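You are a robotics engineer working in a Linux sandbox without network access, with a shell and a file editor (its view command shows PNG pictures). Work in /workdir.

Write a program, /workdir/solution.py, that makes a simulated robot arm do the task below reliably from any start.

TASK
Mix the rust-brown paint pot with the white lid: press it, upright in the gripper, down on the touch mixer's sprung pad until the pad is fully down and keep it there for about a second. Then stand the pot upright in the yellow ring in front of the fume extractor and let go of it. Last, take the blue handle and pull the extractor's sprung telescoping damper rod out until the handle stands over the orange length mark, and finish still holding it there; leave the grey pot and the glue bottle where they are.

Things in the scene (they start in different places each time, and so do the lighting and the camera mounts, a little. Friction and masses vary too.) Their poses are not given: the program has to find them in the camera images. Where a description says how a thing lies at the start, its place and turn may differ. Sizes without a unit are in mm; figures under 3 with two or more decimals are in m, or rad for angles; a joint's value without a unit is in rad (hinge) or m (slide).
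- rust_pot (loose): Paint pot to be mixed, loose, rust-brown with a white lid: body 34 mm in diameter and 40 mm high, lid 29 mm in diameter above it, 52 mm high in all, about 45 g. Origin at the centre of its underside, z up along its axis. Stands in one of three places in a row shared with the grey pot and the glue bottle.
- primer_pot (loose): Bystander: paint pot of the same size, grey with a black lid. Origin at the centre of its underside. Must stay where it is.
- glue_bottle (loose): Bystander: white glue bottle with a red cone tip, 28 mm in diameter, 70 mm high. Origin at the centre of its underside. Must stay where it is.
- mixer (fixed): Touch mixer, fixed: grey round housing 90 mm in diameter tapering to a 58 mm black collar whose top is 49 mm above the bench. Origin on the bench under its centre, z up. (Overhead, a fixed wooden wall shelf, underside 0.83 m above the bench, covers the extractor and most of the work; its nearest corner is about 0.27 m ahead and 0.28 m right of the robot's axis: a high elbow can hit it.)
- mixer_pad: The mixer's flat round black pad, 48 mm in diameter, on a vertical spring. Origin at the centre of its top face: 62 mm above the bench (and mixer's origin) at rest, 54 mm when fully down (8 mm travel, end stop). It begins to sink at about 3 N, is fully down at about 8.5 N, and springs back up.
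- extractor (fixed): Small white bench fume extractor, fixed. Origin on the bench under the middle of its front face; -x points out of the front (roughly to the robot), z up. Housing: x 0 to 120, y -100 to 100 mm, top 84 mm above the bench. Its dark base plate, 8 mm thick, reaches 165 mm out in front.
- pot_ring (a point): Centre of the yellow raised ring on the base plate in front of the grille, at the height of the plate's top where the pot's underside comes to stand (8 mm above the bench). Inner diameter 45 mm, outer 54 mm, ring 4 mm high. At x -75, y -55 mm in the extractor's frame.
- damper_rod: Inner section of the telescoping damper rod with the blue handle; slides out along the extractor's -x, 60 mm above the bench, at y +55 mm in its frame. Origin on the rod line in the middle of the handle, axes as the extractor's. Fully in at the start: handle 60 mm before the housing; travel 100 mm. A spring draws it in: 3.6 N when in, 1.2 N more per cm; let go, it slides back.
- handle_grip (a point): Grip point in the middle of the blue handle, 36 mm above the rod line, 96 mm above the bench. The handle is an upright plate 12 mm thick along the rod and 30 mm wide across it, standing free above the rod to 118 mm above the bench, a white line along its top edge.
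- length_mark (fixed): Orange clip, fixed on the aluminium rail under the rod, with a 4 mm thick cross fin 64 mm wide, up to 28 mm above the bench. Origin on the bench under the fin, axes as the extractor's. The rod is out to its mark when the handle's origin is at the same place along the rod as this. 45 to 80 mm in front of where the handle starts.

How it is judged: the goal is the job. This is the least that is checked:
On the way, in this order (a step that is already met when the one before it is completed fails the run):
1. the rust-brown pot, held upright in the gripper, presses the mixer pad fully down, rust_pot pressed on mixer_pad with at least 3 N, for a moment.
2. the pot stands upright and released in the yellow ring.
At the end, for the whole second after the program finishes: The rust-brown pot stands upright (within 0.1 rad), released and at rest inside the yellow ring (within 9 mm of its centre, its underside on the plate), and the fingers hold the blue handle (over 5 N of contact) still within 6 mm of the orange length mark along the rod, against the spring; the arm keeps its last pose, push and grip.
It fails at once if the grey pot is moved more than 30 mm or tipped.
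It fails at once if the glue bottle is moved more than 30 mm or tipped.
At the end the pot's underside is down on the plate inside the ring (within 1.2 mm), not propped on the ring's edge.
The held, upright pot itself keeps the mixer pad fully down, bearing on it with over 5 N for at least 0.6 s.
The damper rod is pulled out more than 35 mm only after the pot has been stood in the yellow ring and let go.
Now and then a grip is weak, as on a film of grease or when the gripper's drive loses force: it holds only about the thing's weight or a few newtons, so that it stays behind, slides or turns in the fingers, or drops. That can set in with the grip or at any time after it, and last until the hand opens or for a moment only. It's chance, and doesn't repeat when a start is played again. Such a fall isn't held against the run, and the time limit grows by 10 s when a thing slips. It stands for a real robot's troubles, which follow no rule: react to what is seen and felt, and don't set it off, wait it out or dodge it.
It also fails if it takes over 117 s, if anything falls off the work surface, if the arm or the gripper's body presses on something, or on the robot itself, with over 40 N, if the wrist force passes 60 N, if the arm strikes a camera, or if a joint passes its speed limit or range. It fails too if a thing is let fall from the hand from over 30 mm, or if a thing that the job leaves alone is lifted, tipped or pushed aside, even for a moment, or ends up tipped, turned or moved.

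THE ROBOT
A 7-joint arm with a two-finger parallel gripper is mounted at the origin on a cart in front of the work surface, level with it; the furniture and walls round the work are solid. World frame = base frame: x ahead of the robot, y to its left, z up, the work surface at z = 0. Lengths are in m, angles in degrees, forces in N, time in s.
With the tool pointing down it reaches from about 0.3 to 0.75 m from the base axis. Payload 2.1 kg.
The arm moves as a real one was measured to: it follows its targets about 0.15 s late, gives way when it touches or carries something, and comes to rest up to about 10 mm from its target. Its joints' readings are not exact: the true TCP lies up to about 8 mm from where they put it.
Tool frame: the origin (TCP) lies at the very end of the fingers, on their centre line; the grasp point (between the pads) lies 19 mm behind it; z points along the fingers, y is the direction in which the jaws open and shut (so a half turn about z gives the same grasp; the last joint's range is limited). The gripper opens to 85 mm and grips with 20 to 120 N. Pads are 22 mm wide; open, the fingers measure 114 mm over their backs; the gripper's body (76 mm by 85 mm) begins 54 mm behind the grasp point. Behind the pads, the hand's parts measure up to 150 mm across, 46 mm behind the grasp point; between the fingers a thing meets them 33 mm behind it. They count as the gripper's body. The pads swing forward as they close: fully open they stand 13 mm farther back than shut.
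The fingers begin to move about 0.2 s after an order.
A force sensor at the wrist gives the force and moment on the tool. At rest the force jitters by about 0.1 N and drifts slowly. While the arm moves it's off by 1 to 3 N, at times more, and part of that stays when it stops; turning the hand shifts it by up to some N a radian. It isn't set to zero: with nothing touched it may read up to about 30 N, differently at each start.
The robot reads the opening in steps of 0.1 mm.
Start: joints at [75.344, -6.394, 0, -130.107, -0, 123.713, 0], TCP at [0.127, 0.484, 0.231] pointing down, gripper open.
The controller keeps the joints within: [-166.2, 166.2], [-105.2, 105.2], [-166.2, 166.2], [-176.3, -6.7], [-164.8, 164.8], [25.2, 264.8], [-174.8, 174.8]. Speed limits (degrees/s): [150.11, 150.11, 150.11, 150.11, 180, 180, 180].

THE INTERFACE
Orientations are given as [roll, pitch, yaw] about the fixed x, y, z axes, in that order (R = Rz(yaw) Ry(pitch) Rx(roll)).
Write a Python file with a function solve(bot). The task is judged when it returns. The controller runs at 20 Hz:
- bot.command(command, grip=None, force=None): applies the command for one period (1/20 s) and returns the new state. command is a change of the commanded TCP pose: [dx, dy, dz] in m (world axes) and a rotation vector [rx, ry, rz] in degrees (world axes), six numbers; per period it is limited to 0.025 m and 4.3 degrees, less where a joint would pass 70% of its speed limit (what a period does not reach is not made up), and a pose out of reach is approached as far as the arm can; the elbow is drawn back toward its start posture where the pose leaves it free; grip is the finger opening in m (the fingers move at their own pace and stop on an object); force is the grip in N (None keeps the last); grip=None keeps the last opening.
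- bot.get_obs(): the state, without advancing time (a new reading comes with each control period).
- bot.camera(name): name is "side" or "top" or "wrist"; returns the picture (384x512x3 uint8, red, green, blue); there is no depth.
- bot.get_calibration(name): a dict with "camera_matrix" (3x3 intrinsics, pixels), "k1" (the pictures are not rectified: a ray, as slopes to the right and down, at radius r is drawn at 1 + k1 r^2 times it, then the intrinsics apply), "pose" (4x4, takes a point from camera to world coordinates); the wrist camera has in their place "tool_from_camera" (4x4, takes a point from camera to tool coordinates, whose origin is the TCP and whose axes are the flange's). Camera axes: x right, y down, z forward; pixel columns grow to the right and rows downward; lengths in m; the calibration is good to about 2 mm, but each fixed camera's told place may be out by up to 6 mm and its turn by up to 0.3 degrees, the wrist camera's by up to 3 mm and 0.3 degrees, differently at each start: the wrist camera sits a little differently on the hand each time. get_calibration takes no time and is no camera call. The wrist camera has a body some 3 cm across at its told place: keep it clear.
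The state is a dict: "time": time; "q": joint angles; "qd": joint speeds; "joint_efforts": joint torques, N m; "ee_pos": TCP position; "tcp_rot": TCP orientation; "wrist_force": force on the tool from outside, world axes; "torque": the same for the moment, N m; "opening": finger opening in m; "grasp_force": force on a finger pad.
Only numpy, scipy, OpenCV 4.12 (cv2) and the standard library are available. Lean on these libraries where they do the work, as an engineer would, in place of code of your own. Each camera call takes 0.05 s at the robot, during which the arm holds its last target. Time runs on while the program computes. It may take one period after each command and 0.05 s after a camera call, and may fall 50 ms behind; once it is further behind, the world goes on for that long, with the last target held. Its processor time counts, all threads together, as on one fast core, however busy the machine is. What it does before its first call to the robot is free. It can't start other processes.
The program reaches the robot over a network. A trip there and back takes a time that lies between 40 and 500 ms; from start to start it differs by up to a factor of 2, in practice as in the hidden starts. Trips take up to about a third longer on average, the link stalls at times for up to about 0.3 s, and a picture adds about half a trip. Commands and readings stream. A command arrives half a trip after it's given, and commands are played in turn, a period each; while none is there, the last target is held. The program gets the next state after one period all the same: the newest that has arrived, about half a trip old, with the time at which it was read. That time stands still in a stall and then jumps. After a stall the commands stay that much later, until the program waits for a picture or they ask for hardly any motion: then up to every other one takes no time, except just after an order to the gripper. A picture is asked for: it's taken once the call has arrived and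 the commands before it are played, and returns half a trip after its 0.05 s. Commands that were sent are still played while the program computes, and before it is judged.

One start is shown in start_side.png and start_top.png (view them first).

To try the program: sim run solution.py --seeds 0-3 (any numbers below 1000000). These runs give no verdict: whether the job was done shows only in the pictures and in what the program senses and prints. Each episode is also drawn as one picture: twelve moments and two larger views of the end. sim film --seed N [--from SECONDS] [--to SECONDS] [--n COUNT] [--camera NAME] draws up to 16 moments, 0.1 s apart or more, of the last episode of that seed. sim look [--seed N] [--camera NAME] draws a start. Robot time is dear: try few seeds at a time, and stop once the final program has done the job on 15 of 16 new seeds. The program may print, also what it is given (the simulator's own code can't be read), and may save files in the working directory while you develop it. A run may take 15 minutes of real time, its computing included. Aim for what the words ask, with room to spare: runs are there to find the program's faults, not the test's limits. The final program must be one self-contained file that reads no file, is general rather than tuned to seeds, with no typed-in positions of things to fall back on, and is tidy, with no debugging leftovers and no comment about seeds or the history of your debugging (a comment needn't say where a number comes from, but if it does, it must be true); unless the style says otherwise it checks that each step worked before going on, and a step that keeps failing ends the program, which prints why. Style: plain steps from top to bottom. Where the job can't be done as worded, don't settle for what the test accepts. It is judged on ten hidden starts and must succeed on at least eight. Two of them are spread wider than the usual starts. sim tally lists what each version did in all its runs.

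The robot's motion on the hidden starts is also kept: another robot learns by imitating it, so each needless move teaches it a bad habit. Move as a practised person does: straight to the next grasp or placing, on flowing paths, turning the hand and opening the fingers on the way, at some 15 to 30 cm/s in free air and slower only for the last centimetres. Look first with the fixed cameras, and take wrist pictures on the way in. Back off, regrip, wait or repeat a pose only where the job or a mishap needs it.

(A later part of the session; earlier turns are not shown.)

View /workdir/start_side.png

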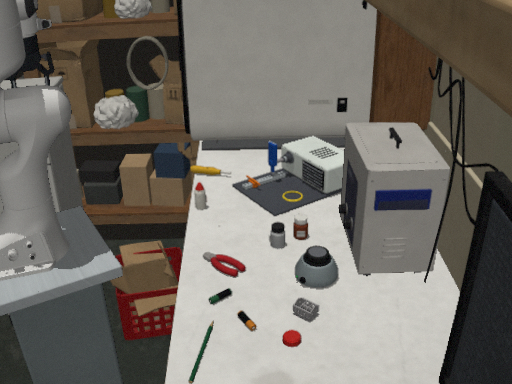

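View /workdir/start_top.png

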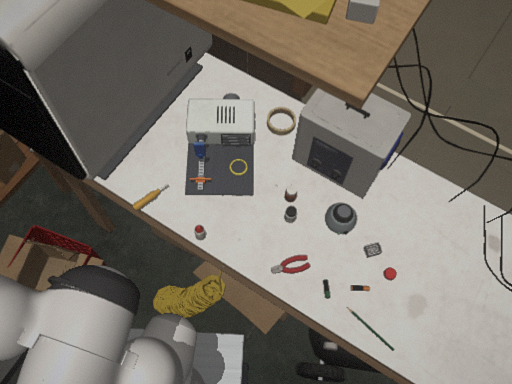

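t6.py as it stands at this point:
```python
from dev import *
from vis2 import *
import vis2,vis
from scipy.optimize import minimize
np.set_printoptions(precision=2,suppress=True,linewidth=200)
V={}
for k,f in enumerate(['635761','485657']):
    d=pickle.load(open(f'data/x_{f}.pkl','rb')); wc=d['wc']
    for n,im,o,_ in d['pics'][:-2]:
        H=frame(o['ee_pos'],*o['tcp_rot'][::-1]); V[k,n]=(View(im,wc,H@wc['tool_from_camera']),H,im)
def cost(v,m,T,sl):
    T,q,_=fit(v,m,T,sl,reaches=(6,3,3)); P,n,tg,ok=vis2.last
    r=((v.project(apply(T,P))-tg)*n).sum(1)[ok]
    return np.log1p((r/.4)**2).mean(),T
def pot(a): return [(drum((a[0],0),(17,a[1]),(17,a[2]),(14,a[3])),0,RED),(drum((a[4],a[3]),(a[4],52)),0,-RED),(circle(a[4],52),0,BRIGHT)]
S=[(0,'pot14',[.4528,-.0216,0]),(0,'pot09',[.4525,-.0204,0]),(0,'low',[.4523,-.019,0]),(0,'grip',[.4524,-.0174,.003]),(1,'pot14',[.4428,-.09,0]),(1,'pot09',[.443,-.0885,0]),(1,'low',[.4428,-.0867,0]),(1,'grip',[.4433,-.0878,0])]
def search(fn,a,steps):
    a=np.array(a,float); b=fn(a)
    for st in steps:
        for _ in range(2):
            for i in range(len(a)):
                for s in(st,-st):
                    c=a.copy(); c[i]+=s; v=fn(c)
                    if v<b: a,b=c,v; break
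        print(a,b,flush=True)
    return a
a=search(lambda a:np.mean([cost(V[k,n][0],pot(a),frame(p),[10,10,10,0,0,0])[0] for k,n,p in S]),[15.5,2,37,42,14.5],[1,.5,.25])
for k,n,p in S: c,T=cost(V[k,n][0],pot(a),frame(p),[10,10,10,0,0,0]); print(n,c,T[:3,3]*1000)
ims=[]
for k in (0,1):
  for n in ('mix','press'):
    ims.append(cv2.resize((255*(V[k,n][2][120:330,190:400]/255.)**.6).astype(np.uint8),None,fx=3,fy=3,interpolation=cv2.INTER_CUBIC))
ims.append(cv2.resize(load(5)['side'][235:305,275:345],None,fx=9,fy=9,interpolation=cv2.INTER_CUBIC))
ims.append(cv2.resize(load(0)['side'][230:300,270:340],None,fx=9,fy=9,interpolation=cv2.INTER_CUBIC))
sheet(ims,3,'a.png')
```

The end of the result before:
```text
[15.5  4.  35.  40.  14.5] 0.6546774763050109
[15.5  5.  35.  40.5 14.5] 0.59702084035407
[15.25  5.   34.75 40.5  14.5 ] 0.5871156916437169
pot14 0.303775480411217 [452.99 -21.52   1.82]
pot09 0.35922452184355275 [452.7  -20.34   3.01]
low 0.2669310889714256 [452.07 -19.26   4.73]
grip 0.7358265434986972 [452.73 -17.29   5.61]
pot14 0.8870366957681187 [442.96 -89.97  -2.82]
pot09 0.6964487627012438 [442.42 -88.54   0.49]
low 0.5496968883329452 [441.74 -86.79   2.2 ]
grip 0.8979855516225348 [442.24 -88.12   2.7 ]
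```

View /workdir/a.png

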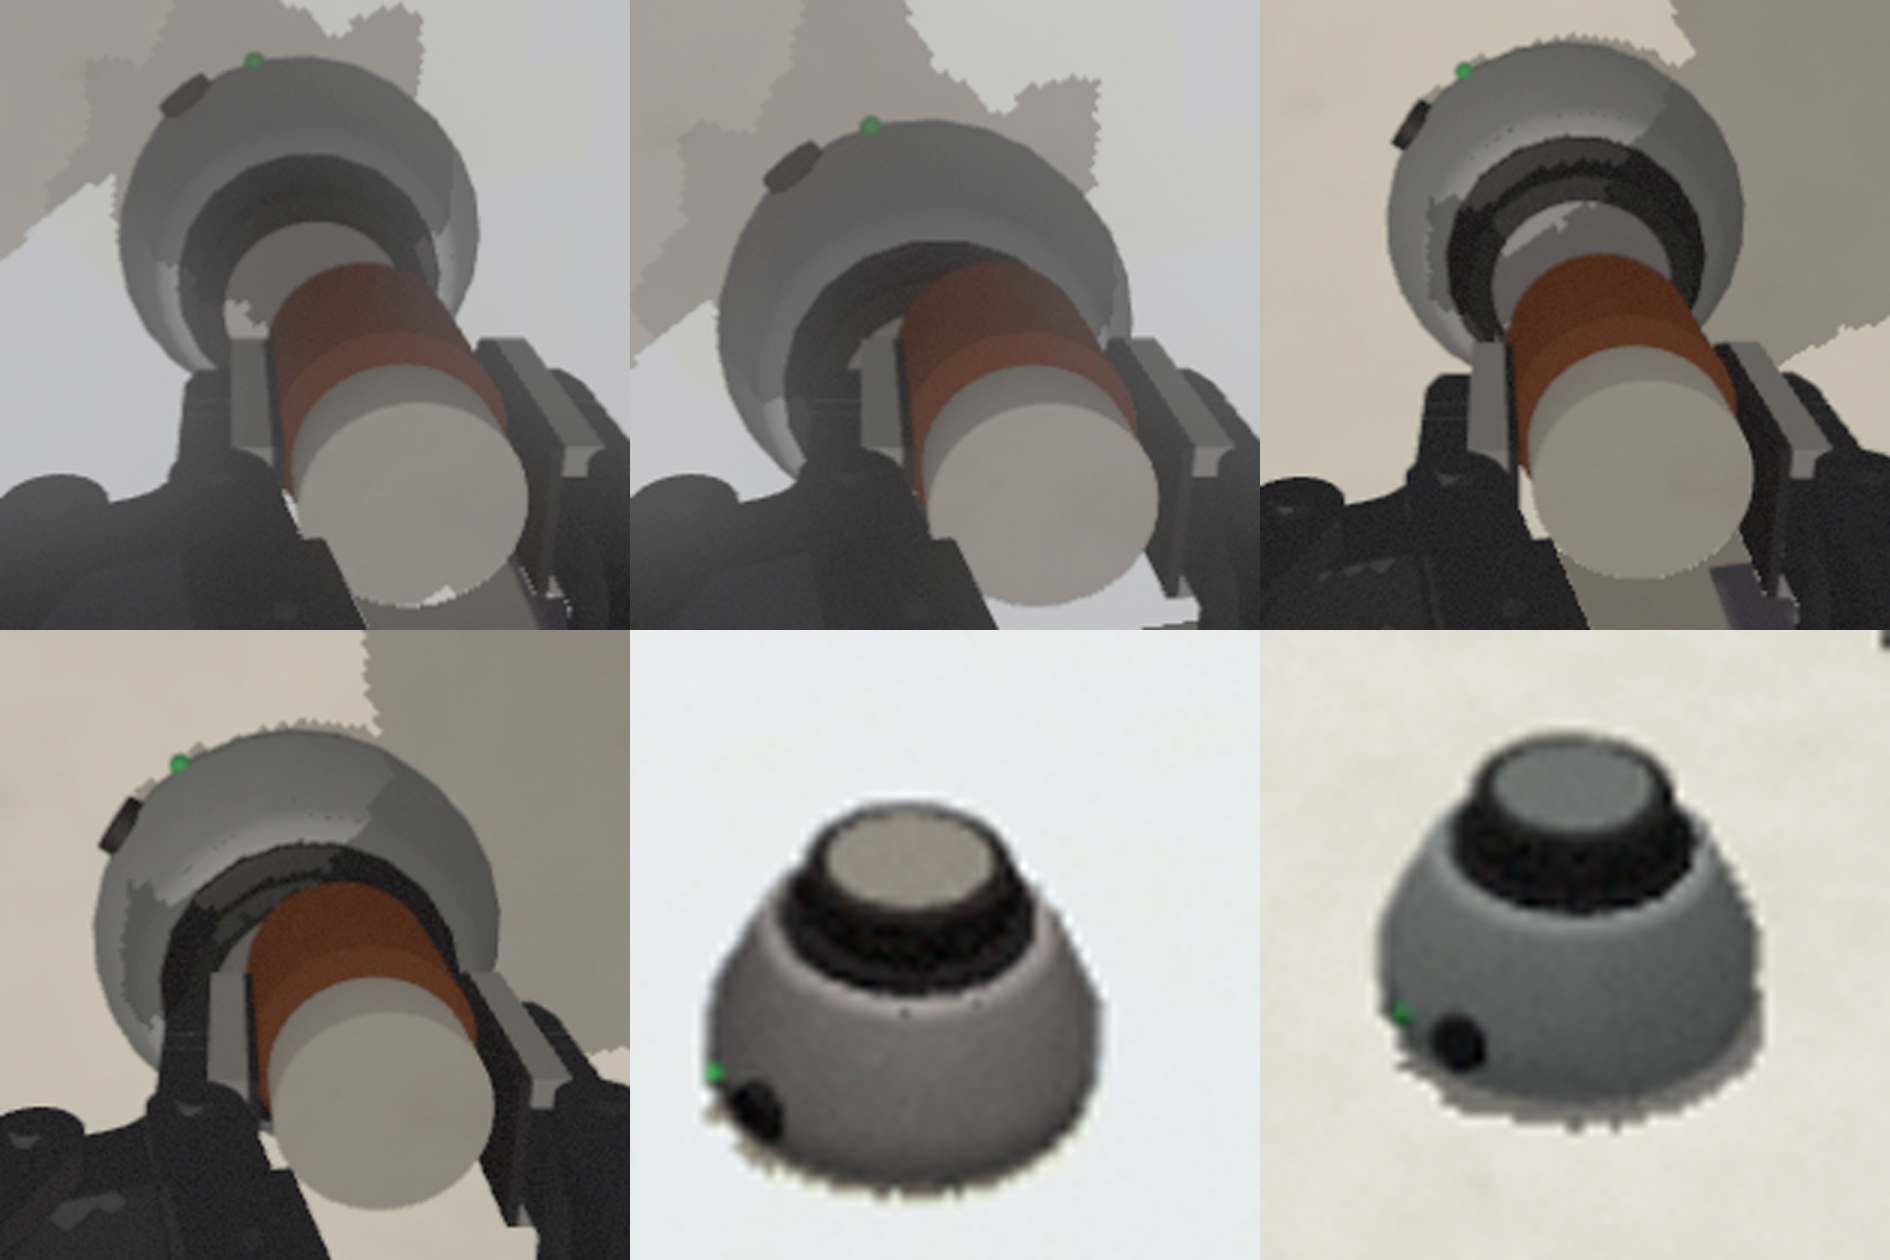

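```bash
cd /workdir; python3 - <<'E'
s=open('t6.py').read()
s=s[:s.index("a=search(lambda")]+'''
def mix(a): return [(drum((a[0],0),(a[1],a[2]),(a[3],30),(29,43)),0,-BRIGHT),(drum((29,a[4]),(29,49),(24,62)),0,-BRIGHT),(circle(a[5],62),0,BRIGHT)]
S=[(0,'mix',[.491,-.4165,.006]),(1,'mix',[.4873,-.4027,.003])]
a=search(lambda a:np.mean([cost(V[k,n][0],mix(a),frame(p),[10,10,.1,0,0,0])[0] for k,n,p in S]),[45,45,12,41,43,19],[2,1,.5])
ims=[]
def show(v,m,T,sl,im):
    T,q,(uv,g)=fit(v,m,T,sl,(12,6,3,2)); print(T[:3,3]*1000,q)
    c=uv.mean(0).astype(int); im=(255*(im/255.)**.7).astype(np.uint8)
    b=cv2.resize(im,None,fx=4,fy=4,interpolation=cv2.INTER_CUBIC)
    for p,k in zip(uv,g): cv2.circle(b,tuple((p*4+1.5).round().astype(int)),1,(0,255,0) if k else (255,0,255),-1)
    b=cv2.copyMakeBorder(b,*[280]*4,0); ims.append(b[c[1]*4:c[1]*4+560,c[0]*4:c[0]*4+560])
for k,n,p in S: show(V[k,n][0],mix(a),frame(p),[10,10,4,0,0,0],V[k,n][2])
MARK=[(box((-7,7),(-12,12),(8,21)),0,RED),(box((-2,2),(-32,32),(20,28)),0,RED)]
for k,p,y in((0,[.600,-.026,0],6),(1,[.608,-.003,0],-7)):
  for n in ('h15','h08','pull'): show(V[k,n][0],MARK,frame(p,y),[10,10,2,0,0,0],V[k,n][2])
sheet(ims,4,'a.png')
'''
open('t7.py','w').write(s)
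E
python3 t7.py
```

View /workdir/a.png

```text
[45. 45. 16. 41. 43. 19.] 1.2003657556093041
[45. 46. 17. 39. 43. 19.] 0.9795448867368279
[45. 46. 17. 39. 43. 19.] 0.9795448867368279
[ 492.11 -416.92    4.86] 0.6701754385964912
[ 488.43 -402.86    2.34] 0.6795774647887324
[593.66 -28.18   0.15] 0.43373493975903615
[592.37 -27.24  -0.23] 0.42857142857142855
[595.91 -25.64   0.5 ] 0.3644859813084112
[608.92  -2.43  -0.48] 0.43902439024390244
[607.15   1.32   0.45] 0.4326923076923077
[609.39  -0.94   0.01] 0.41509433962264153
```

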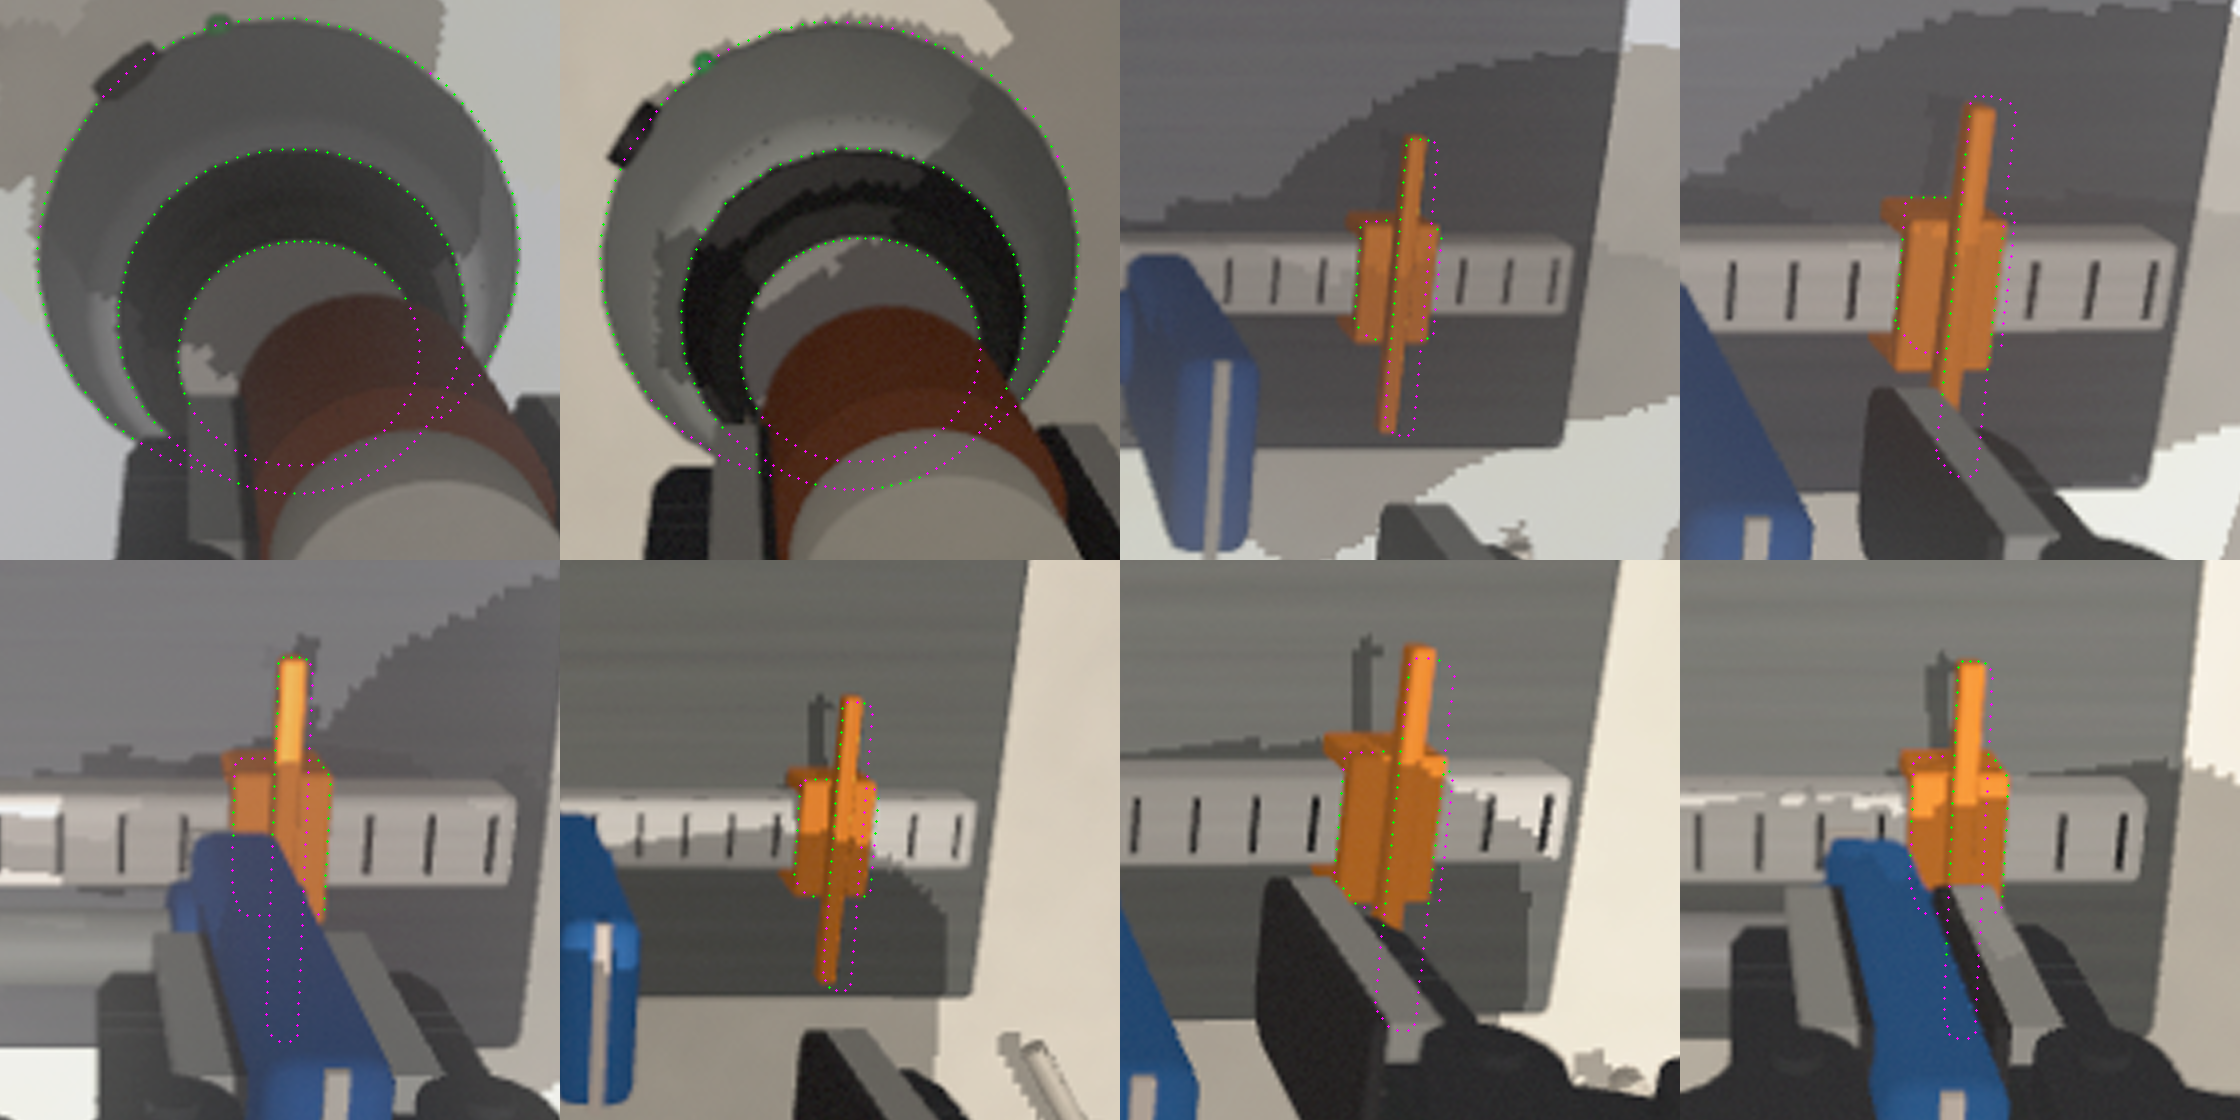

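```bash
cd /workdir; cat > solution.py <<'E'
"""Mix the rust-brown pot, stand it in the yellow ring, and hold the damper rod at its mark.

The fixed cameras give the layout; a wrist picture on the way in refines each target.
Lengths are in m, angles in degrees, forces in N; shapes are written in mm.
"""
from collections import deque, namedtuple
from types import SimpleNamespace

import cv2
import numpy as np
from scipy.optimize import least_squares
from scipy.spatial.transform import Rotation

cv2.setNumThreads(1)

PERIOD = 0.05
TRAVEL, NEAR, TOUCH = 0.28, 0.15, 0.05   # speeds: free air, close to things, into contact
TURN = 70                                # degrees/s
TRIES = 5

POT_GRASP = 0.016                        # TCP above the pot's underside
POT_OPENING, POT_FORCE = 0.056, 50
CARRY = 0.125                            # TCP height that takes the pot over everything in the row
PAD_UP, PAD_DOWN = 0.062, 0.054
PRESS_FORCE, PRESS_TIME = 11.0, 0.9      # the pad is on its stop at about 8.5 N
RING_AT = np.array([-0.075, -0.055, 0.008])   # in the extractor's frame
HANDLE_AT = np.array([-0.060, 0.055, 0.0])
HANDLE_GRASP = 0.080
HANDLE_OPENING, HANDLE_FORCE = 0.045, 70
ARM_GIVE = 0.0011                        # m per N
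UP = np.array([0.0, 0.0, 1.0])


class Mishap(Exception):
    """A step did not work, and may be tried again."""


class Failure(Exception):
    """The job cannot go on."""


# ---------------------------------------------------------------- geometry and shapes

def frame(position, yaw=0.0, pitch=0.0, roll=0.0):
    pose = np.eye(4)
    pose[:3, :3] = Rotation.from_euler("xyz", [roll, pitch, yaw], degrees=True).as_matrix()
    pose[:3, 3] = position
    return pose


def place(pose, points):
    return points @ pose[:3, :3].T + pose[:3, 3]


def origin(pose):
    return pose[:3, 3].copy()


def at_height(point, z):
    return np.array([point[0], point[1], z])


def bearing(vector):
    return np.degrees(np.arctan2(vector[1], vector[0]))


def lean(pose):
    return np.degrees(np.arccos(np.clip(pose[2, 2], -1, 1)))


def drum(*profile):
    """Points on a turned body, from (radius, height) pairs."""
    turn = np.linspace(0, 2 * np.pi, 32, endpoint=False)
    return np.array([(r * np.cos(a), r * np.sin(a), z) for r, z in profile for a in turn]) / 1000


def box(xs, ys, zs):
    return np.array([(x, y, z) for x in xs for y in ys for z in zs]) / 1000


def grey(level):
    return (level, level, level)


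# A shape is a list of convex parts, back to front. A part's cue says how it stands out
# along its outline: brighter, redder or yellower than what lies round it, or the reverse.
Part = namedtuple("Part", "points colour cue", defaults=[None])
BRIGHT, RED, YELLOW = np.eye(3)
TO_CUES = np.array([[1 / 3, 1.5, 0.5], [1 / 3, -1.5, 0.5], [1 / 3, 0, -1]], np.float32)

RUST_POT = [Part(drum((15.3, 0), (17, 5), (17, 35), (14, 40.5)), (0.4, 0.17, 0.12), RED),
            Part(drum((14.5, 40.5), (14.5, 52)), grey(0.7), -RED),
            Part(drum((14.5, 52)), grey(1.0), BRIGHT)]
GREY_POT = [Part(drum((17, 0), (17, 40)), grey(0.5)),
            Part(drum((14.5, 41), (14.5, 52)), grey(0.17))]
GLUE = [Part(drum((14, 0), (14, 46)), grey(0.68)),
        Part(drum((11, 50), (3, 70)), (0.85, 0.2, 0.2))]
MIXER = [Part(drum((45, 0), (46, 17), (39, 30), (29, 43)), grey(0.47), -BRIGHT),
         Part(drum((29, 43), (29, 49), (24, 62)), grey(0.13), -BRIGHT),
         Part(drum((19, 62)), grey(0.55), BRIGHT)]
RING = [Part(drum((27, 0), (27, 4)), (0.9, 0.8, 0.25), YELLOW),
        Part(drum((22.5, 4)), grey(0.32), -YELLOW)]
HANDLE = [Part(box((-6, 6), (-15, 15), (52, 117)), (0.12, 0.28, 0.6), -YELLOW),
          Part(box((-1.2, 1.2), (-15, 15), (118.5,)), grey(0.9), YELLOW)]
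MARK = [Part(box((-7, 7), (-12, 12), (20, 23)), (0.9, 0.5, 0.15), RED),
        Part(box((-2, 2), (-32, 32), (24, 28)), (0.9, 0.5, 0.15), RED)]
EXTRACTOR = [Part(box((-165, 120), (-100, 100), (0, 8)), grey(0.32)),
             *[Part(part.points + RING_AT, part.colour) for part in RING],
             Part(box((-150, -10), (47, 63), (8, 14)), grey(0.9)),
             Part(box((0, 120), (-100, 100), (8, 84)), grey(0.5)),
             Part(box((0, 120), (-100, 100), (84,)), grey(0.98)),
             Part(box((0,), (-90, -5), (18, 72)), grey(0.2)),
             Part(HANDLE[0].points + HANDLE_AT, HANDLE[0].colour)]


# ---------------------------------------------------------------- seeing

class View:
    """A picture, white-balanced on the bench and split into cues, with its camera."""

    def __init__(self, picture, calibration, pose):
        self.matrix = np.array(calibration["camera_matrix"])
        self.k1 = calibration["k1"]
        self.pose = np.array(pose)
        pixels = picture[::3, ::3].reshape(-1, 3)
        level = pixels.mean(axis=1)
        low, high = np.percentile(level, [85, 95])
        white = np.median(pixels[(level >= low) & (level <= high)], axis=0)
        self.cues = (picture / white).astype(np.float32) @ TO_CUES

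    def project(self, points):
        local = (points - self.pose[:3, 3]) @ self.pose[:3, :3]
        slopes = local[..., :2] / local[..., 2:]
        slopes = slopes * (1 + self.k1 * (slopes ** 2).sum(axis=-1, keepdims=True))
        return slopes * self.matrix.diagonal()[:2] + self.matrix[:2, 2]

    def on_plane(self, pixel, z):
        slopes = cv2.undistortPoints(np.array([[pixel]], float), self.matrix,
                                     np.array([self.k1, 0, 0, 0]))
        ray = self.pose[:3, :3] @ np.append(slopes, 1)
        return self.pose[:3, 3] + ray * (z - self.pose[2, 3]) / ray[2]

    def shifted(self, shape, pose, pixels):
        """The pose moved level so that the shape is drawn that many pixels away."""
        middle = place(pose, np.vstack([part.points for part in shape]).mean(axis=0))
        return frame(self.on_plane(self.project(middle) + pixels, middle[2]) - middle) @ pose

    def sample(self, pixels, cues):
        """Each row of pixels read in its own cue."""
        values = cv2.remap(self.cues, pixels.astype(np.float32), None, cv2.INTER_LINEAR,
                           borderMode=cv2.BORDER_REPLICATE)
        return np.einsum("ijk,ik->ij", values, cues)


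def fixed_view(bot, name):
    calibration = bot.get_calibration(name)
    return View(bot.camera(name), calibration, calibration["pose"])


def match(view, shape, pose, reach, count=1):
    """Correlate a drawing of the shape within reach pixels; the best (score, pose) pairs."""
    outlines = [view.project(place(pose, part.points)) for part in shape]
    corner = np.floor(np.vstack(outlines).min(axis=0)) - 3
    size = (np.ceil(np.vstack(outlines).max(axis=0)) + 4 - corner).astype(int)
    drawing = np.ones((4 * size[1], 4 * size[0], 3), np.float32)
    for part, outline in zip(shape, outlines):
        hull = cv2.convexHull(np.round((outline - corner) * 4 + 1.5).astype(np.int32))
        cv2.fillConvexPoly(drawing, hull, part.colour)
    template = cv2.resize(drawing, size, interpolation=cv2.INTER_AREA) @ TO_CUES
    columns, rows = (np.arange(-reach, n + reach) + int(c) for n, c in zip(size, corner))
    window = view.cues.take(rows, axis=0, mode="clip").take(columns, axis=1, mode="clip")
    scores = cv2.matchTemplate(window, template, cv2.TM_CCOEFF_NORMED)
    found = []
    for _ in range(count):
        _, score, _, peak = cv2.minMaxLoc(scores)
        found.append((score, view.shifted(shape, pose, np.array(peak) - reach)))
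        cv2.circle(scores, peak, 8, -1, cv2.FILLED)
    return found


def best(results):
    return max(results, key=lambda result: result[0])


def find_round_thing(top, side, shape, name):
    """Search the top picture; the side picture helps to choose among the candidates."""
    middle = frame(top.on_plane(top.matrix[:2, 2], 0))
    candidates = [match(top, shape, pose, 4)[0] for _, pose in match(top, shape, middle, 170, 8)]
    score, pose = best((score + match(side, shape, pose, 8)[0][0] / 2, pose)
                       for score, pose in candidates)
    if score < 0.85:
        raise Failure(f"the {name} is not to be seen")
    return origin(pose)


def find_extractor(top):
    middle = top.on_plane(top.matrix[:2, 2], 0)
    score, pose = best(match(top, EXTRACTOR, frame(middle, yaw), 150)[0]
                       for yaw in range(-40, 41, 10))
    for step in (8, 4, 2, 1):
        score, pose = best(match(top, EXTRACTOR, pose @ frame(np.zeros(3), turn), 8)[0]
                           for turn in (-step, 0, step))
    if score < 0.6:
        raise Failure("the extractor is not to be seen")
    return pose


def visible_edges(view, shape, pose):
    """Points along the parts' outlines, with their outward directions in the picture and cues."""
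    drawn = [view.project(place(pose, part.points)).astype(np.float32) for part in shape]
    hulls = [cv2.convexHull(pixels, returnPoints=False)[:, 0] for pixels in drawn]
    edges = []
    for k, (part, pixels, hull) in enumerate(zip(shape, drawn, hulls)):
        covers = [other[corners] for other, corners in zip(drawn[k + 1:], hulls[k + 1:])]
        for a, b in zip(hull, np.roll(hull, -1)):
            run = pixels[b] - pixels[a]
            length = np.linalg.norm(run)
            count = int(length / 4) + 1
            for share in (np.arange(count) + 0.5) / count:
                pixel = (pixels[a] + share * run).tolist()
                if all(cv2.pointPolygonTest(cover, pixel, True) < -1.5 for cover in covers):
                    point = part.points[a] + share * (part.points[b] - part.points[a])
                    edges.append((point, np.array([run[1], -run[0]]) / length, part.cue))
    return [np.array(column) for column in zip(*edges)]


def search_edges(view, shape, pose, reach):
    """The pose within reach pixels at which the outline lies best on edges of the picture."""
    points, normals, cues = visible_edges(view, shape, pose)
    steps = np.arange(-reach, reach + 1, 2)
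    shifts = np.dstack(np.meshgrid(steps, steps)).reshape(-1, 2)
    pixels = view.project(place(pose, points))[:, None] + shifts
    across = 2 * normals[:, None]
    contrast = view.sample(pixels - across, cues) - view.sample(pixels + across, cues)
    return view.shifted(shape, pose, shifts[np.clip(contrast, -0.12, 0.12).sum(axis=0).argmax()])


def locate(view, shape, guess, reach, slack):
    """Fit the shape's outline to the picture; (share of it that lies on edges, pose).

    slack is how far the fit may plausibly stray: mm along and degrees about the shape's axes.
    """
    start = search_edges(view, shape, guess, reach)

    def pose_of(change):
        move = change * slack
        return start @ frame(move[:3] / 1000, *move[:2:-1])

    change = np.zeros(6)
    for width in (6, 3, 2):
        points, normals, cues = visible_edges(view, shape, pose_of(change))
        pixels = view.project(place(pose_of(change), points))
        along = np.arange(-width - 1, width + 1.1, 0.25)
        profile = view.sample(pixels[:, None] + along[:, None] * normals[:, None], cues)
        contrast = profile[:, :-8] - profile[:, 8:]
        peak = contrast.max(axis=1, keepdims=True)
        beside = np.abs(np.arange(contrast.shape[1]) - contrast.argmax(axis=1)[:, None]) < 7
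        weights = np.clip(contrast - 0.6 * peak, 0, None) * beside + 1e-9
        edges = pixels + np.average(np.broadcast_to(along[4:-4], weights.shape), 1, weights)[:, None] * normals
        clear = peak[:, 0] > 0.045

        def misfit(change):
            return ((view.project(place(pose_of(change), points)) - edges) * normals).sum(axis=1)[clear]

        change = least_squares(lambda c: np.append(np.arctan(misfit(c) * 3 / width) * width / 3, c),
                               change, max_nfev=10).x
    return (np.abs(misfit(change)) < 1).sum() / len(points), pose_of(change)


UPRIGHT = np.array([10, 10, 5, 0, 0, 0])
LEVEL = np.array([10, 10, 1, 0, 0, 0])
LEANING = np.array([10, 10, 10, 8, 8, 0])


# ---------------------------------------------------------------- moving

class Arm:
    """Moves in straight legs, run through a smoothing window so that they flow into each other.

    A pose is (x, y, z, yaw, tilt): the hand points down, tilted about the line of its jaws.
    """
    WINDOW = np.hanning(11)[1:-1] / np.hanning(11).sum()

    def __init__(self, bot):
        self.bot = bot
        self.state = bot.get_obs()
        self.goal = np.array([*self.state["ee_pos"], self.state["tcp_rot"][2], 0.0])
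        self.sent = self.goal.copy()
        self.trail = deque([self.goal] * len(self.WINDOW), maxlen=len(self.WINDOW))
        self.order = (None, None)
        self.watch = None

    @property
    def target(self):
        return self.goal[:3].copy()

    @property
    def position(self):
        return np.array(self.state["ee_pos"])

    @property
    def pose(self):
        return frame(self.state["ee_pos"], *self.state["tcp_rot"][::-1])

    @property
    def force(self):
        return np.array(self.state["wrist_force"])

    def step(self):
        self.trail.append(self.goal)
        pose = self.WINDOW @ np.array(self.trail)
        turn = frame(np.zeros(3), *pose[3:]) @ frame(np.zeros(3), *self.sent[3:]).T
        turn = Rotation.from_matrix(turn[:3, :3]).as_rotvec(degrees=True)
        self.state = self.bot.command([*(pose - self.sent)[:3], *turn], *self.order)
        self.sent, self.order = pose, (None, None)
        if self.watch:
            self.watch(self.state)

    def fingers(self, opening, force=None):
        self.order = (opening, force)

    def go(self, position, speed, yaw=None, tilt=None):
        start = self.goal
        end = np.array([*position, start[3] if yaw is None else yaw, start[4] if tilt is None else tilt])
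        duration = max(np.linalg.norm((end - start)[:3]) / speed, np.linalg.norm((end - start)[3:]) / TURN)
        for goal in np.linspace(start, end, max(1, round(duration / PERIOD)) + 1)[1:]:
            self.goal = goal
            self.step()

    def stop(self, extra=0):
        for _ in range(len(self.WINDOW) - 1 + extra):
            self.step()

    def wait_for(self, condition, seconds):
        deadline = self.state["time"] + seconds
        while not condition():
            if self.state["time"] > deadline:
                return False
            self.step()
        return True

    def picture(self):
        picture = self.bot.camera("wrist")
        self.state = self.bot.get_obs()
        calibration = self.bot.get_calibration("wrist")
        return View(picture, calibration, self.pose @ calibration["tool_from_camera"])

    def look(self):
        self.stop(extra=3)
        return self.picture()

    def grip(self, force, width):
        """Close the fingers; True if they hold something about that wide."""
        self.fingers(0.0, force)
        self.wait_for(lambda: self.state["grasp_force"] > force / 2 or self.state["opening"] < 0.003, 1.5)
        return abs(self.state["opening"] - width) < 0.005

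    def release(self, opening):
        self.watch = None
        self.fingers(opening)
        for _ in range(5):
            self.step()


# ---------------------------------------------------------------- the steps

def survey(bot):
    top, side = fixed_view(bot, "top"), fixed_view(bot, "side")
    extractor = find_extractor(top)
    return SimpleNamespace(
        pot=find_round_thing(top, side, RUST_POT, "rust-brown pot"),
        grey_pot=find_round_thing(top, side, GREY_POT, "grey pot"),
        glue=find_round_thing(top, side, GLUE, "glue bottle"),
        mixer=find_round_thing(top, side, MIXER, "mixer"),
        ring=place(extractor, RING_AT),
        yaw=bearing(extractor[:3, 0]),
        mixed=False)


def free_yaw(scene):
    """The turn of the hand that keeps the fingers clear of the pot's neighbours."""
    usual = bearing(scene.mixer)
    neighbours = [(scene.grey_pot, 0.017), (scene.glue, 0.014), (scene.mixer, 0.045)]

    def merit(yaw):
        gaps = [np.linalg.norm(np.maximum(np.abs(place(frame(np.zeros(3), -yaw), centre - scene.pot)[:2])
                                          - [0.018, 0.060], 0)) - radius for centre, radius in neighbours]
        return min(*gaps, 0.030) - 0.0001 * abs(yaw - usual)

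    return max(usual + np.arange(-90, 91, 5), key=merit)


def pot_is_held(state):
    if state["opening"] < 0.024:
        raise Mishap("the pot has slipped out of the fingers")


def pot_in_hand(arm, view):
    score, pot = locate(view, RUST_POT, arm.pose @ frame(POT_GRASP * UP, roll=180), 30, LEANING)
    print("  held", round(score, 2), place(np.linalg.inv(arm.pose), origin(pot)) * 1000, lean(pot))
    if score < 0.3:
        raise Mishap("the pot is not to be seen in the fingers")
    return pot


def pick_pot(arm, scene):
    arm.fingers(POT_OPENING)
    way_in = arm.target - scene.pot
    way_in = at_height(way_in, 0) * min(1, 0.04 / np.linalg.norm(way_in[:2]))
    arm.go(scene.pot + way_in + 0.135 * UP, TRAVEL, yaw=free_yaw(scene))
    arm.go(scene.pot + 0.11 * UP, NEAR)
    arm.go(scene.pot + 0.09 * UP, NEAR)
    score, pot = locate(arm.look(), RUST_POT, frame(scene.pot), 40, UPRIGHT)
    print("  pot", round(score, 2), (origin(pot) - scene.pot) * 1000)
    if score < 0.35:
        raise Mishap("the pot is not standing where it was expected")
    scene.pot = origin(pot)
    grasp = arm.target + scene.pot + POT_GRASP * UP - arm.position
    arm.go(grasp + 0.045 * UP, NEAR)
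    arm.go(grasp, NEAR * 2 / 3)
    arm.stop()
    if not arm.grip(POT_FORCE, 0.033):
        raise Mishap("the fingers did not close on the pot")
    print("  grasp", (arm.position - scene.pot) * 1000, arm.state["opening"])
    arm.watch = pot_is_held


def mix_pot(arm, scene):
    arm.go(at_height(arm.target, CARRY - 0.01), NEAR)
    arm.go(at_height(scene.mixer, CARRY + 0.01), TRAVEL, yaw=bearing(scene.mixer))
    arm.go(at_height(scene.mixer, PAD_UP + POT_GRASP + 0.03), NEAR)
    view = arm.look()
    unloaded = arm.force[2]
    pot = pot_in_hand(arm, view)
    score, mixer = locate(view, MIXER, frame(scene.mixer), 30, UPRIGHT)
    print("  mixer", round(score, 2), (origin(mixer) - scene.mixer) * 1000)
    if score < 0.3:
        raise Mishap("the mixer is not to be seen under the pot")
    scene.mixer = origin(mixer)
    to_pad = scene.mixer + PAD_UP * UP - origin(pot)
    touching = arm.target + to_pad
    down = arm.position + to_pad - (PAD_UP - PAD_DOWN) * UP
    arm.go(touching + 0.008 * UP, NEAR * 2 / 3)
    arm.go(touching - (PAD_UP - PAD_DOWN + 0.017) * UP, TOUCH)

    def pressed():
        return arm.force[2] - unloaded > PRESS_FORCE

    for _ in range(3):
        if arm.wait_for(pressed, 1.0):
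            break
        print("  deeper")
        arm.go(arm.target - 0.004 * UP, TOUCH)
    since = arm.state["time"]
    pot = pot_in_hand(arm, arm.picture())
    eased = arm.wait_for(lambda: not pressed(), since + PRESS_TIME - arm.state["time"])
    print("  press", (arm.position - down) * 1000, arm.force[2] - unloaded)
    if eased:
        raise Mishap("the pad was not kept down")
    scene.mixed = True


def stand_pot(arm, scene):
    arm.go(at_height(arm.target, CARRY - 0.01), NEAR)
    front = place(frame(scene.ring, scene.yaw), np.array([-0.01, -0.02, 0]))
    arm.go(at_height(front, CARRY), TRAVEL, yaw=scene.yaw + 15)
    arm.go(scene.ring + 0.09 * UP, NEAR)
    arm.go(scene.ring + 0.065 * UP, NEAR)
    view = arm.look()
    unloaded = arm.force[2]
    pot = pot_in_hand(arm, view)
    score, ring = locate(view, RING, frame(scene.ring), 40, UPRIGHT)
    print("  ring", round(score, 2), (origin(ring) - scene.ring) * 1000)
    if score < 0.3:
        raise Mishap("the ring is not to be seen under the pot")
    scene.ring = origin(ring)
    to_ring = scene.ring - origin(pot)
    standing = arm.position + to_ring
    touching = arm.target + to_ring
    scene.sag = arm.position - arm.target
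    arm.go(touching + 0.015 * UP, NEAR * 2 / 3)
    arm.go(touching - 0.005 * UP, TOUCH)
    for _ in range(3):
        if arm.wait_for(lambda: arm.force[2] - unloaded > 2.5, 1.0):
            break
        print("  deeper")
        arm.go(arm.target - 0.004 * UP, TOUCH)
    print("  stand", (arm.position - standing) * 1000, arm.force[2] - unloaded)
    arm.release(POT_OPENING)
    scene.pot = scene.ring


def inspect_from_handle(arm, scene):
    extractor = frame(scene.ring, scene.yaw) @ frame(-RING_AT)
    handle = extractor @ frame(HANDLE_AT)
    arm.go(at_height(arm.target, 0.10), NEAR)
    arm.fingers(HANDLE_OPENING)
    arm.go(at_height(0.6 * scene.ring + 0.4 * origin(handle), 0.15), TRAVEL, yaw=scene.yaw + 45)
    arm.go(at_height(origin(handle), 0.145), TRAVEL, yaw=scene.yaw + 90)
    view = arm.look()
    score, ring = locate(view, RING, frame(scene.ring), 30, UPRIGHT)
    s2, pot = locate(view, RUST_POT, ring, 16, LEANING * [1, 1, 0.1, 1, 1, 1])
    print("  check", round(score, 2), round(s2, 2), (origin(ring) - scene.ring) * 1000, (origin(pot) - origin(ring)) * 1000, lean(pot))
    shift = frame(origin(ring) - scene.ring)
    score, scene.handle = locate(view, HANDLE, shift @ handle, 24, LEVEL)
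    s2, scene.mark = locate(view, MARK, scene.handle @ frame([-0.0625, 0, 0]), 44, LEVEL)
    print("  handle", round(score, 2), round(s2, 2), (origin(scene.handle) - origin(shift @ handle)) * 1000, place(np.linalg.inv(scene.handle), origin(scene.mark)) * 1000)


def pull_rod(arm, scene):
    outward = -scene.handle[:3, 0]
    grasp = origin(scene.handle) + HANDLE_GRASP * UP
    arm.go(grasp - scene.sag + 0.04 * UP, NEAR)
    arm.go(grasp - scene.sag, NEAR * 2 / 3)
    arm.stop()
    if not arm.grip(HANDLE_FORCE, 0.012):
        raise Mishap("the fingers did not close on the handle")
    print("  hgrasp", (arm.position - grasp) * 1000, (arm.position - arm.target) * 1000)
    length = (origin(scene.mark) - origin(scene.handle)) @ outward
    spring = 3.6 + 120 * length
    end = arm.position + length * outward
    arm.go(at_height(end + (ARM_GIVE * spring + 0.003) * outward, arm.target[2]), 0.10)
    for _ in range(4):
        view = arm.look()
        score, handle = locate(view, HANDLE, frame(arm.position - grasp) @ scene.handle, 20, LEVEL)
        s2, mark = locate(view, MARK, scene.mark, 16, LEVEL)
        gap = (origin(mark) - origin(handle)) @ outward
        print("  gap", round(score, 2), round(s2, 2), gap * 1000, (end - arm.position) @ outward * 1000, length, (arm.position - arm.target) * 1000, arm.state["opening"], arm.state["grasp_force"])
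        if abs(gap) < 0.002:
            return
        arm.go(arm.target + 1.15 * gap * outward, TOUCH)


def solve(bot):
    try:
        scene = survey(bot)
        arm = Arm(bot)
        pick_pot(arm, scene)
        mix_pot(arm, scene)
        stand_pot(arm, scene)
        inspect_from_handle(arm, scene)
        pull_rod(arm, scene)
    except (Mishap, Failure) as reason:
        print(f"Stopped: {reason}.")
E
cat > wrap.txt <<'E'


import pickle
np.set_printoptions(precision=1, suppress=True)
_solve = solve
class Rec:
    def __init__(s, bot): s.b=bot; s.log=[]; s.pics=[]
    def command(s,c,grip=None,force=None):
        o=s.b.command(c,grip,force); s.log.append((np.array(c),grip,o)); return o
    def get_obs(s): return s.b.get_obs()
    def get_calibration(s,n): return s.b.get_calibration(n)
    def camera(s,n):
        im=s.b.camera(n); s.pics.append((n,im,s.b.get_obs(),len(s.log))); return im
def solve(bot):
    r=Rec(bot); key=int(abs(bot.get_calibration('top')['pose'][0][3])*1e7)
    try:
        _solve(r)
        a=bot.get_obs()
        for _ in range(26): o=r.command([0]*6)
        print('key',key,'end',round(a['time'],1),'drift',(o['ee_pos']-a['ee_pos'])*1000,round(o['grasp_force']))
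        r.camera('wrist')
    finally:
        pickle.dump(dict(log=r.log,pics=r.pics,cal={n:bot.get_calibration(n) for n in('top','side','wrist')}),open(f'data/r_{key}.pkl','wb'))
E
cat solution.py wrap.txt > devrun.py; sim run devrun.py --seeds 0-3
```

```text
seed 0: ran (27.98 s, 0.55 s of it while the program computed)
  peaks (forces smoothed over 0.04 s; joint_speed as a share of its limit): {'wrist_N': 21.89, 'joint_speed': 0.32}
  printed:
      pot 0.62 [4.5 2.3 3.4]
      grasp [ 0.7  0.7 17.7] 0.032452
      held 0.64 [-1.4  0.3 15.3] 2.223548713733787
      mixer 0.58 [ 4.5 -6.1  5.5]
      held 0.62 [-1.6  0.4 15.1] 1.4672153823552336
      press [-4.1  7.4  1.2] 20.812125923658023
      held 0.79 [-1.5  0.5 14.9] 0.8485833269099099
      ring 0.56 [ 5.5 -0.8  4.2]
      stand [-3.4 -1.1  3.6] 4.488729256506632
      check 0.76 0.66 [-6.1 -0.5 -1.2] [ 3.6 -1.7  1.4] 1.5167639379029378
      handle 0.65 0.48 [-3.3  4.2 -0.4] [-50.2  -2.    0.1]
      hgrasp [-0.  -4.4  0.2] [-4.1 -0.9 -0.4]
      gap 0.42 0.22 0.5508800038154666 1.4378256401146727 0.050189155470762324 [14.7 -3.1 -1. ] 0.011305 68.50004196166992
    key 375629 end 24.5 drift [ 0.  -0.  -0.1] 69
seed 1: ran (27.13 s, 0.47 s of it while the program computed)
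  peaks (forces smoothed over 0.04 s; joint_speed as a share of its limit): {'wrist_N': 21.95, 'joint_speed': 0.33}
  printed:
      pot 0.83 [  8.8 -12.8   5.9]
      grasp [-0.3  1.2 18. ] 0.032319
      held 0.68 [-1.4  2.1 18.7] 0.5809282841309229
      mixer 0.39 [ 11.5 -18.5   5.6]
      held 0.66 [-1.7  2.1 18.8] 1.0744260157819139
      press [-2.9  3.5  0.8] 20.772883955639955
      held 0.83 [-1.5  2.  18.5] 1.495020280512321
      ring 0.55 [ 15.8 -11.5   2.4]
      stand [-4.1 -1.4  5.1] 31.09562729689911
      check 0.7 0.76 [-4.7  0.3 -2.4] [ 0.7 -6.2  1.9] 5.772388900776639
      handle 0.75 0.5 [-1.   4.7 -0.3] [-70.4  -1.5   0.1]
      hgrasp [-0.7 -1.9  0.1] [-5.   1.2 -0.4]
      gap 0.54 0.3 -1.475157548469944 1.010456577337907 0.07037806205449484 [16.8  4.1 -1.2] 0.011305 68.35925817489624
    key 377867 end 23.8 drift [ 0.  0. -0.] 68
seed 2: ran (26.38 s, 0.58 s of it while the program computed)
  peaks (forces smoothed over 0.04 s; joint_speed as a share of its limit): {'wrist_N': 22.66, 'joint_speed': 0.33}
  printed:
      pot 0.71 [ 2.5 -2.9  2.1]
      grasp [-0.6  0.8 17.3] 0.032984
      held 0.67 [-2.8 -0.5 15.1] 0.611878092757068
      mixer 0.56 [ 1.9 -7.2  4.1]
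      held 0.71 [-2.8 -0.3 15. ] 1.0235165104314483
      press [-3.9  4.8  1.5] 21.756002037117934
      held 0.84 [-2.7 -0.5 15.1] 1.4409540955440396
      ring 0.61 [ 4.  -3.6  2. ]
      stand [-3.1 -0.8  4.4] 4.603957113358996
      check 0.74 0.8 [-7.4 -0.2 -1.4] [ 3.5 -1.6  1.5] 1.127940486868788
      handle 0.69 0.62 [ 0.2  3.9 -0.4] [-59.7  -1.2   0.1]
      hgrasp [ 0.1 -3.1  0.3] [-3.9  0.3 -0.3]
      gap 0.45 0.29 -0.15815754402437393 1.3675837104262347 0.05970629703149852 [16.2 -1.4 -1.1] 0.011305 68.48295450210571
    key 515148 end 23.2 drift [-0. -0. -0.] 68
seed 3: ran (29.82 s, 0.46 s of it while the program computed)
  peaks (forces smoothed over 0.04 s; joint_speed as a share of its limit): {'wrist_N': 23.98, 'joint_speed': 0.32}
  printed:
      pot 0.59 [6.4 0.9 4. ]
      grasp [ 0.5  0.7 18.3] 0.032452
      held 0.6 [-2.9  1.3 15. ] 2.5510834432944183
      mixer 0.48 [ 5.9 -3.3  5.8]
      held 0.59 [-2.9  1.3 14.7] 1.7802342435458356
      press [-2.7  3.2  1.2] 22.670403354144845
      held 0.73 [-2.9  1.3 14.6] 0.9415895740098165
      ring 0.48 [8.3 1.1 4.8]
      stand [-3.  -1.5  3.4] 5.7960528477830415
      check 0.72 0.73 [-3.7 -2.6 -3.5] [ 3.5 -1.2  1.2] 1.285054440103729
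      handle 0.71 0.52 [-1.4  4.4 -0.3] [-76.4  -1.8   0.3]
      hgrasp [ 0.6 -3.6 -0.1] [-4.2 -0.5 -0.2]
      gap 0.43 0.23 -0.06959812343297475 1.3407817079249884 0.07637334646319442 [18.3  1.6 -1. ] 0.011305 68.51935029029846
    key 362645 end 26.2 drift [ 0.  0. -0.] 69
seed 0 drawn, picture: /workdir/pics/film_18_0.png
seed 1 drawn, picture: /workdir/pics/film_18_1.png
seed 2 drawn, picture: /workdir/pics/film_18_2.png
seed 3 drawn, picture: /workdir/pics/film_18_3.png
4 run
```

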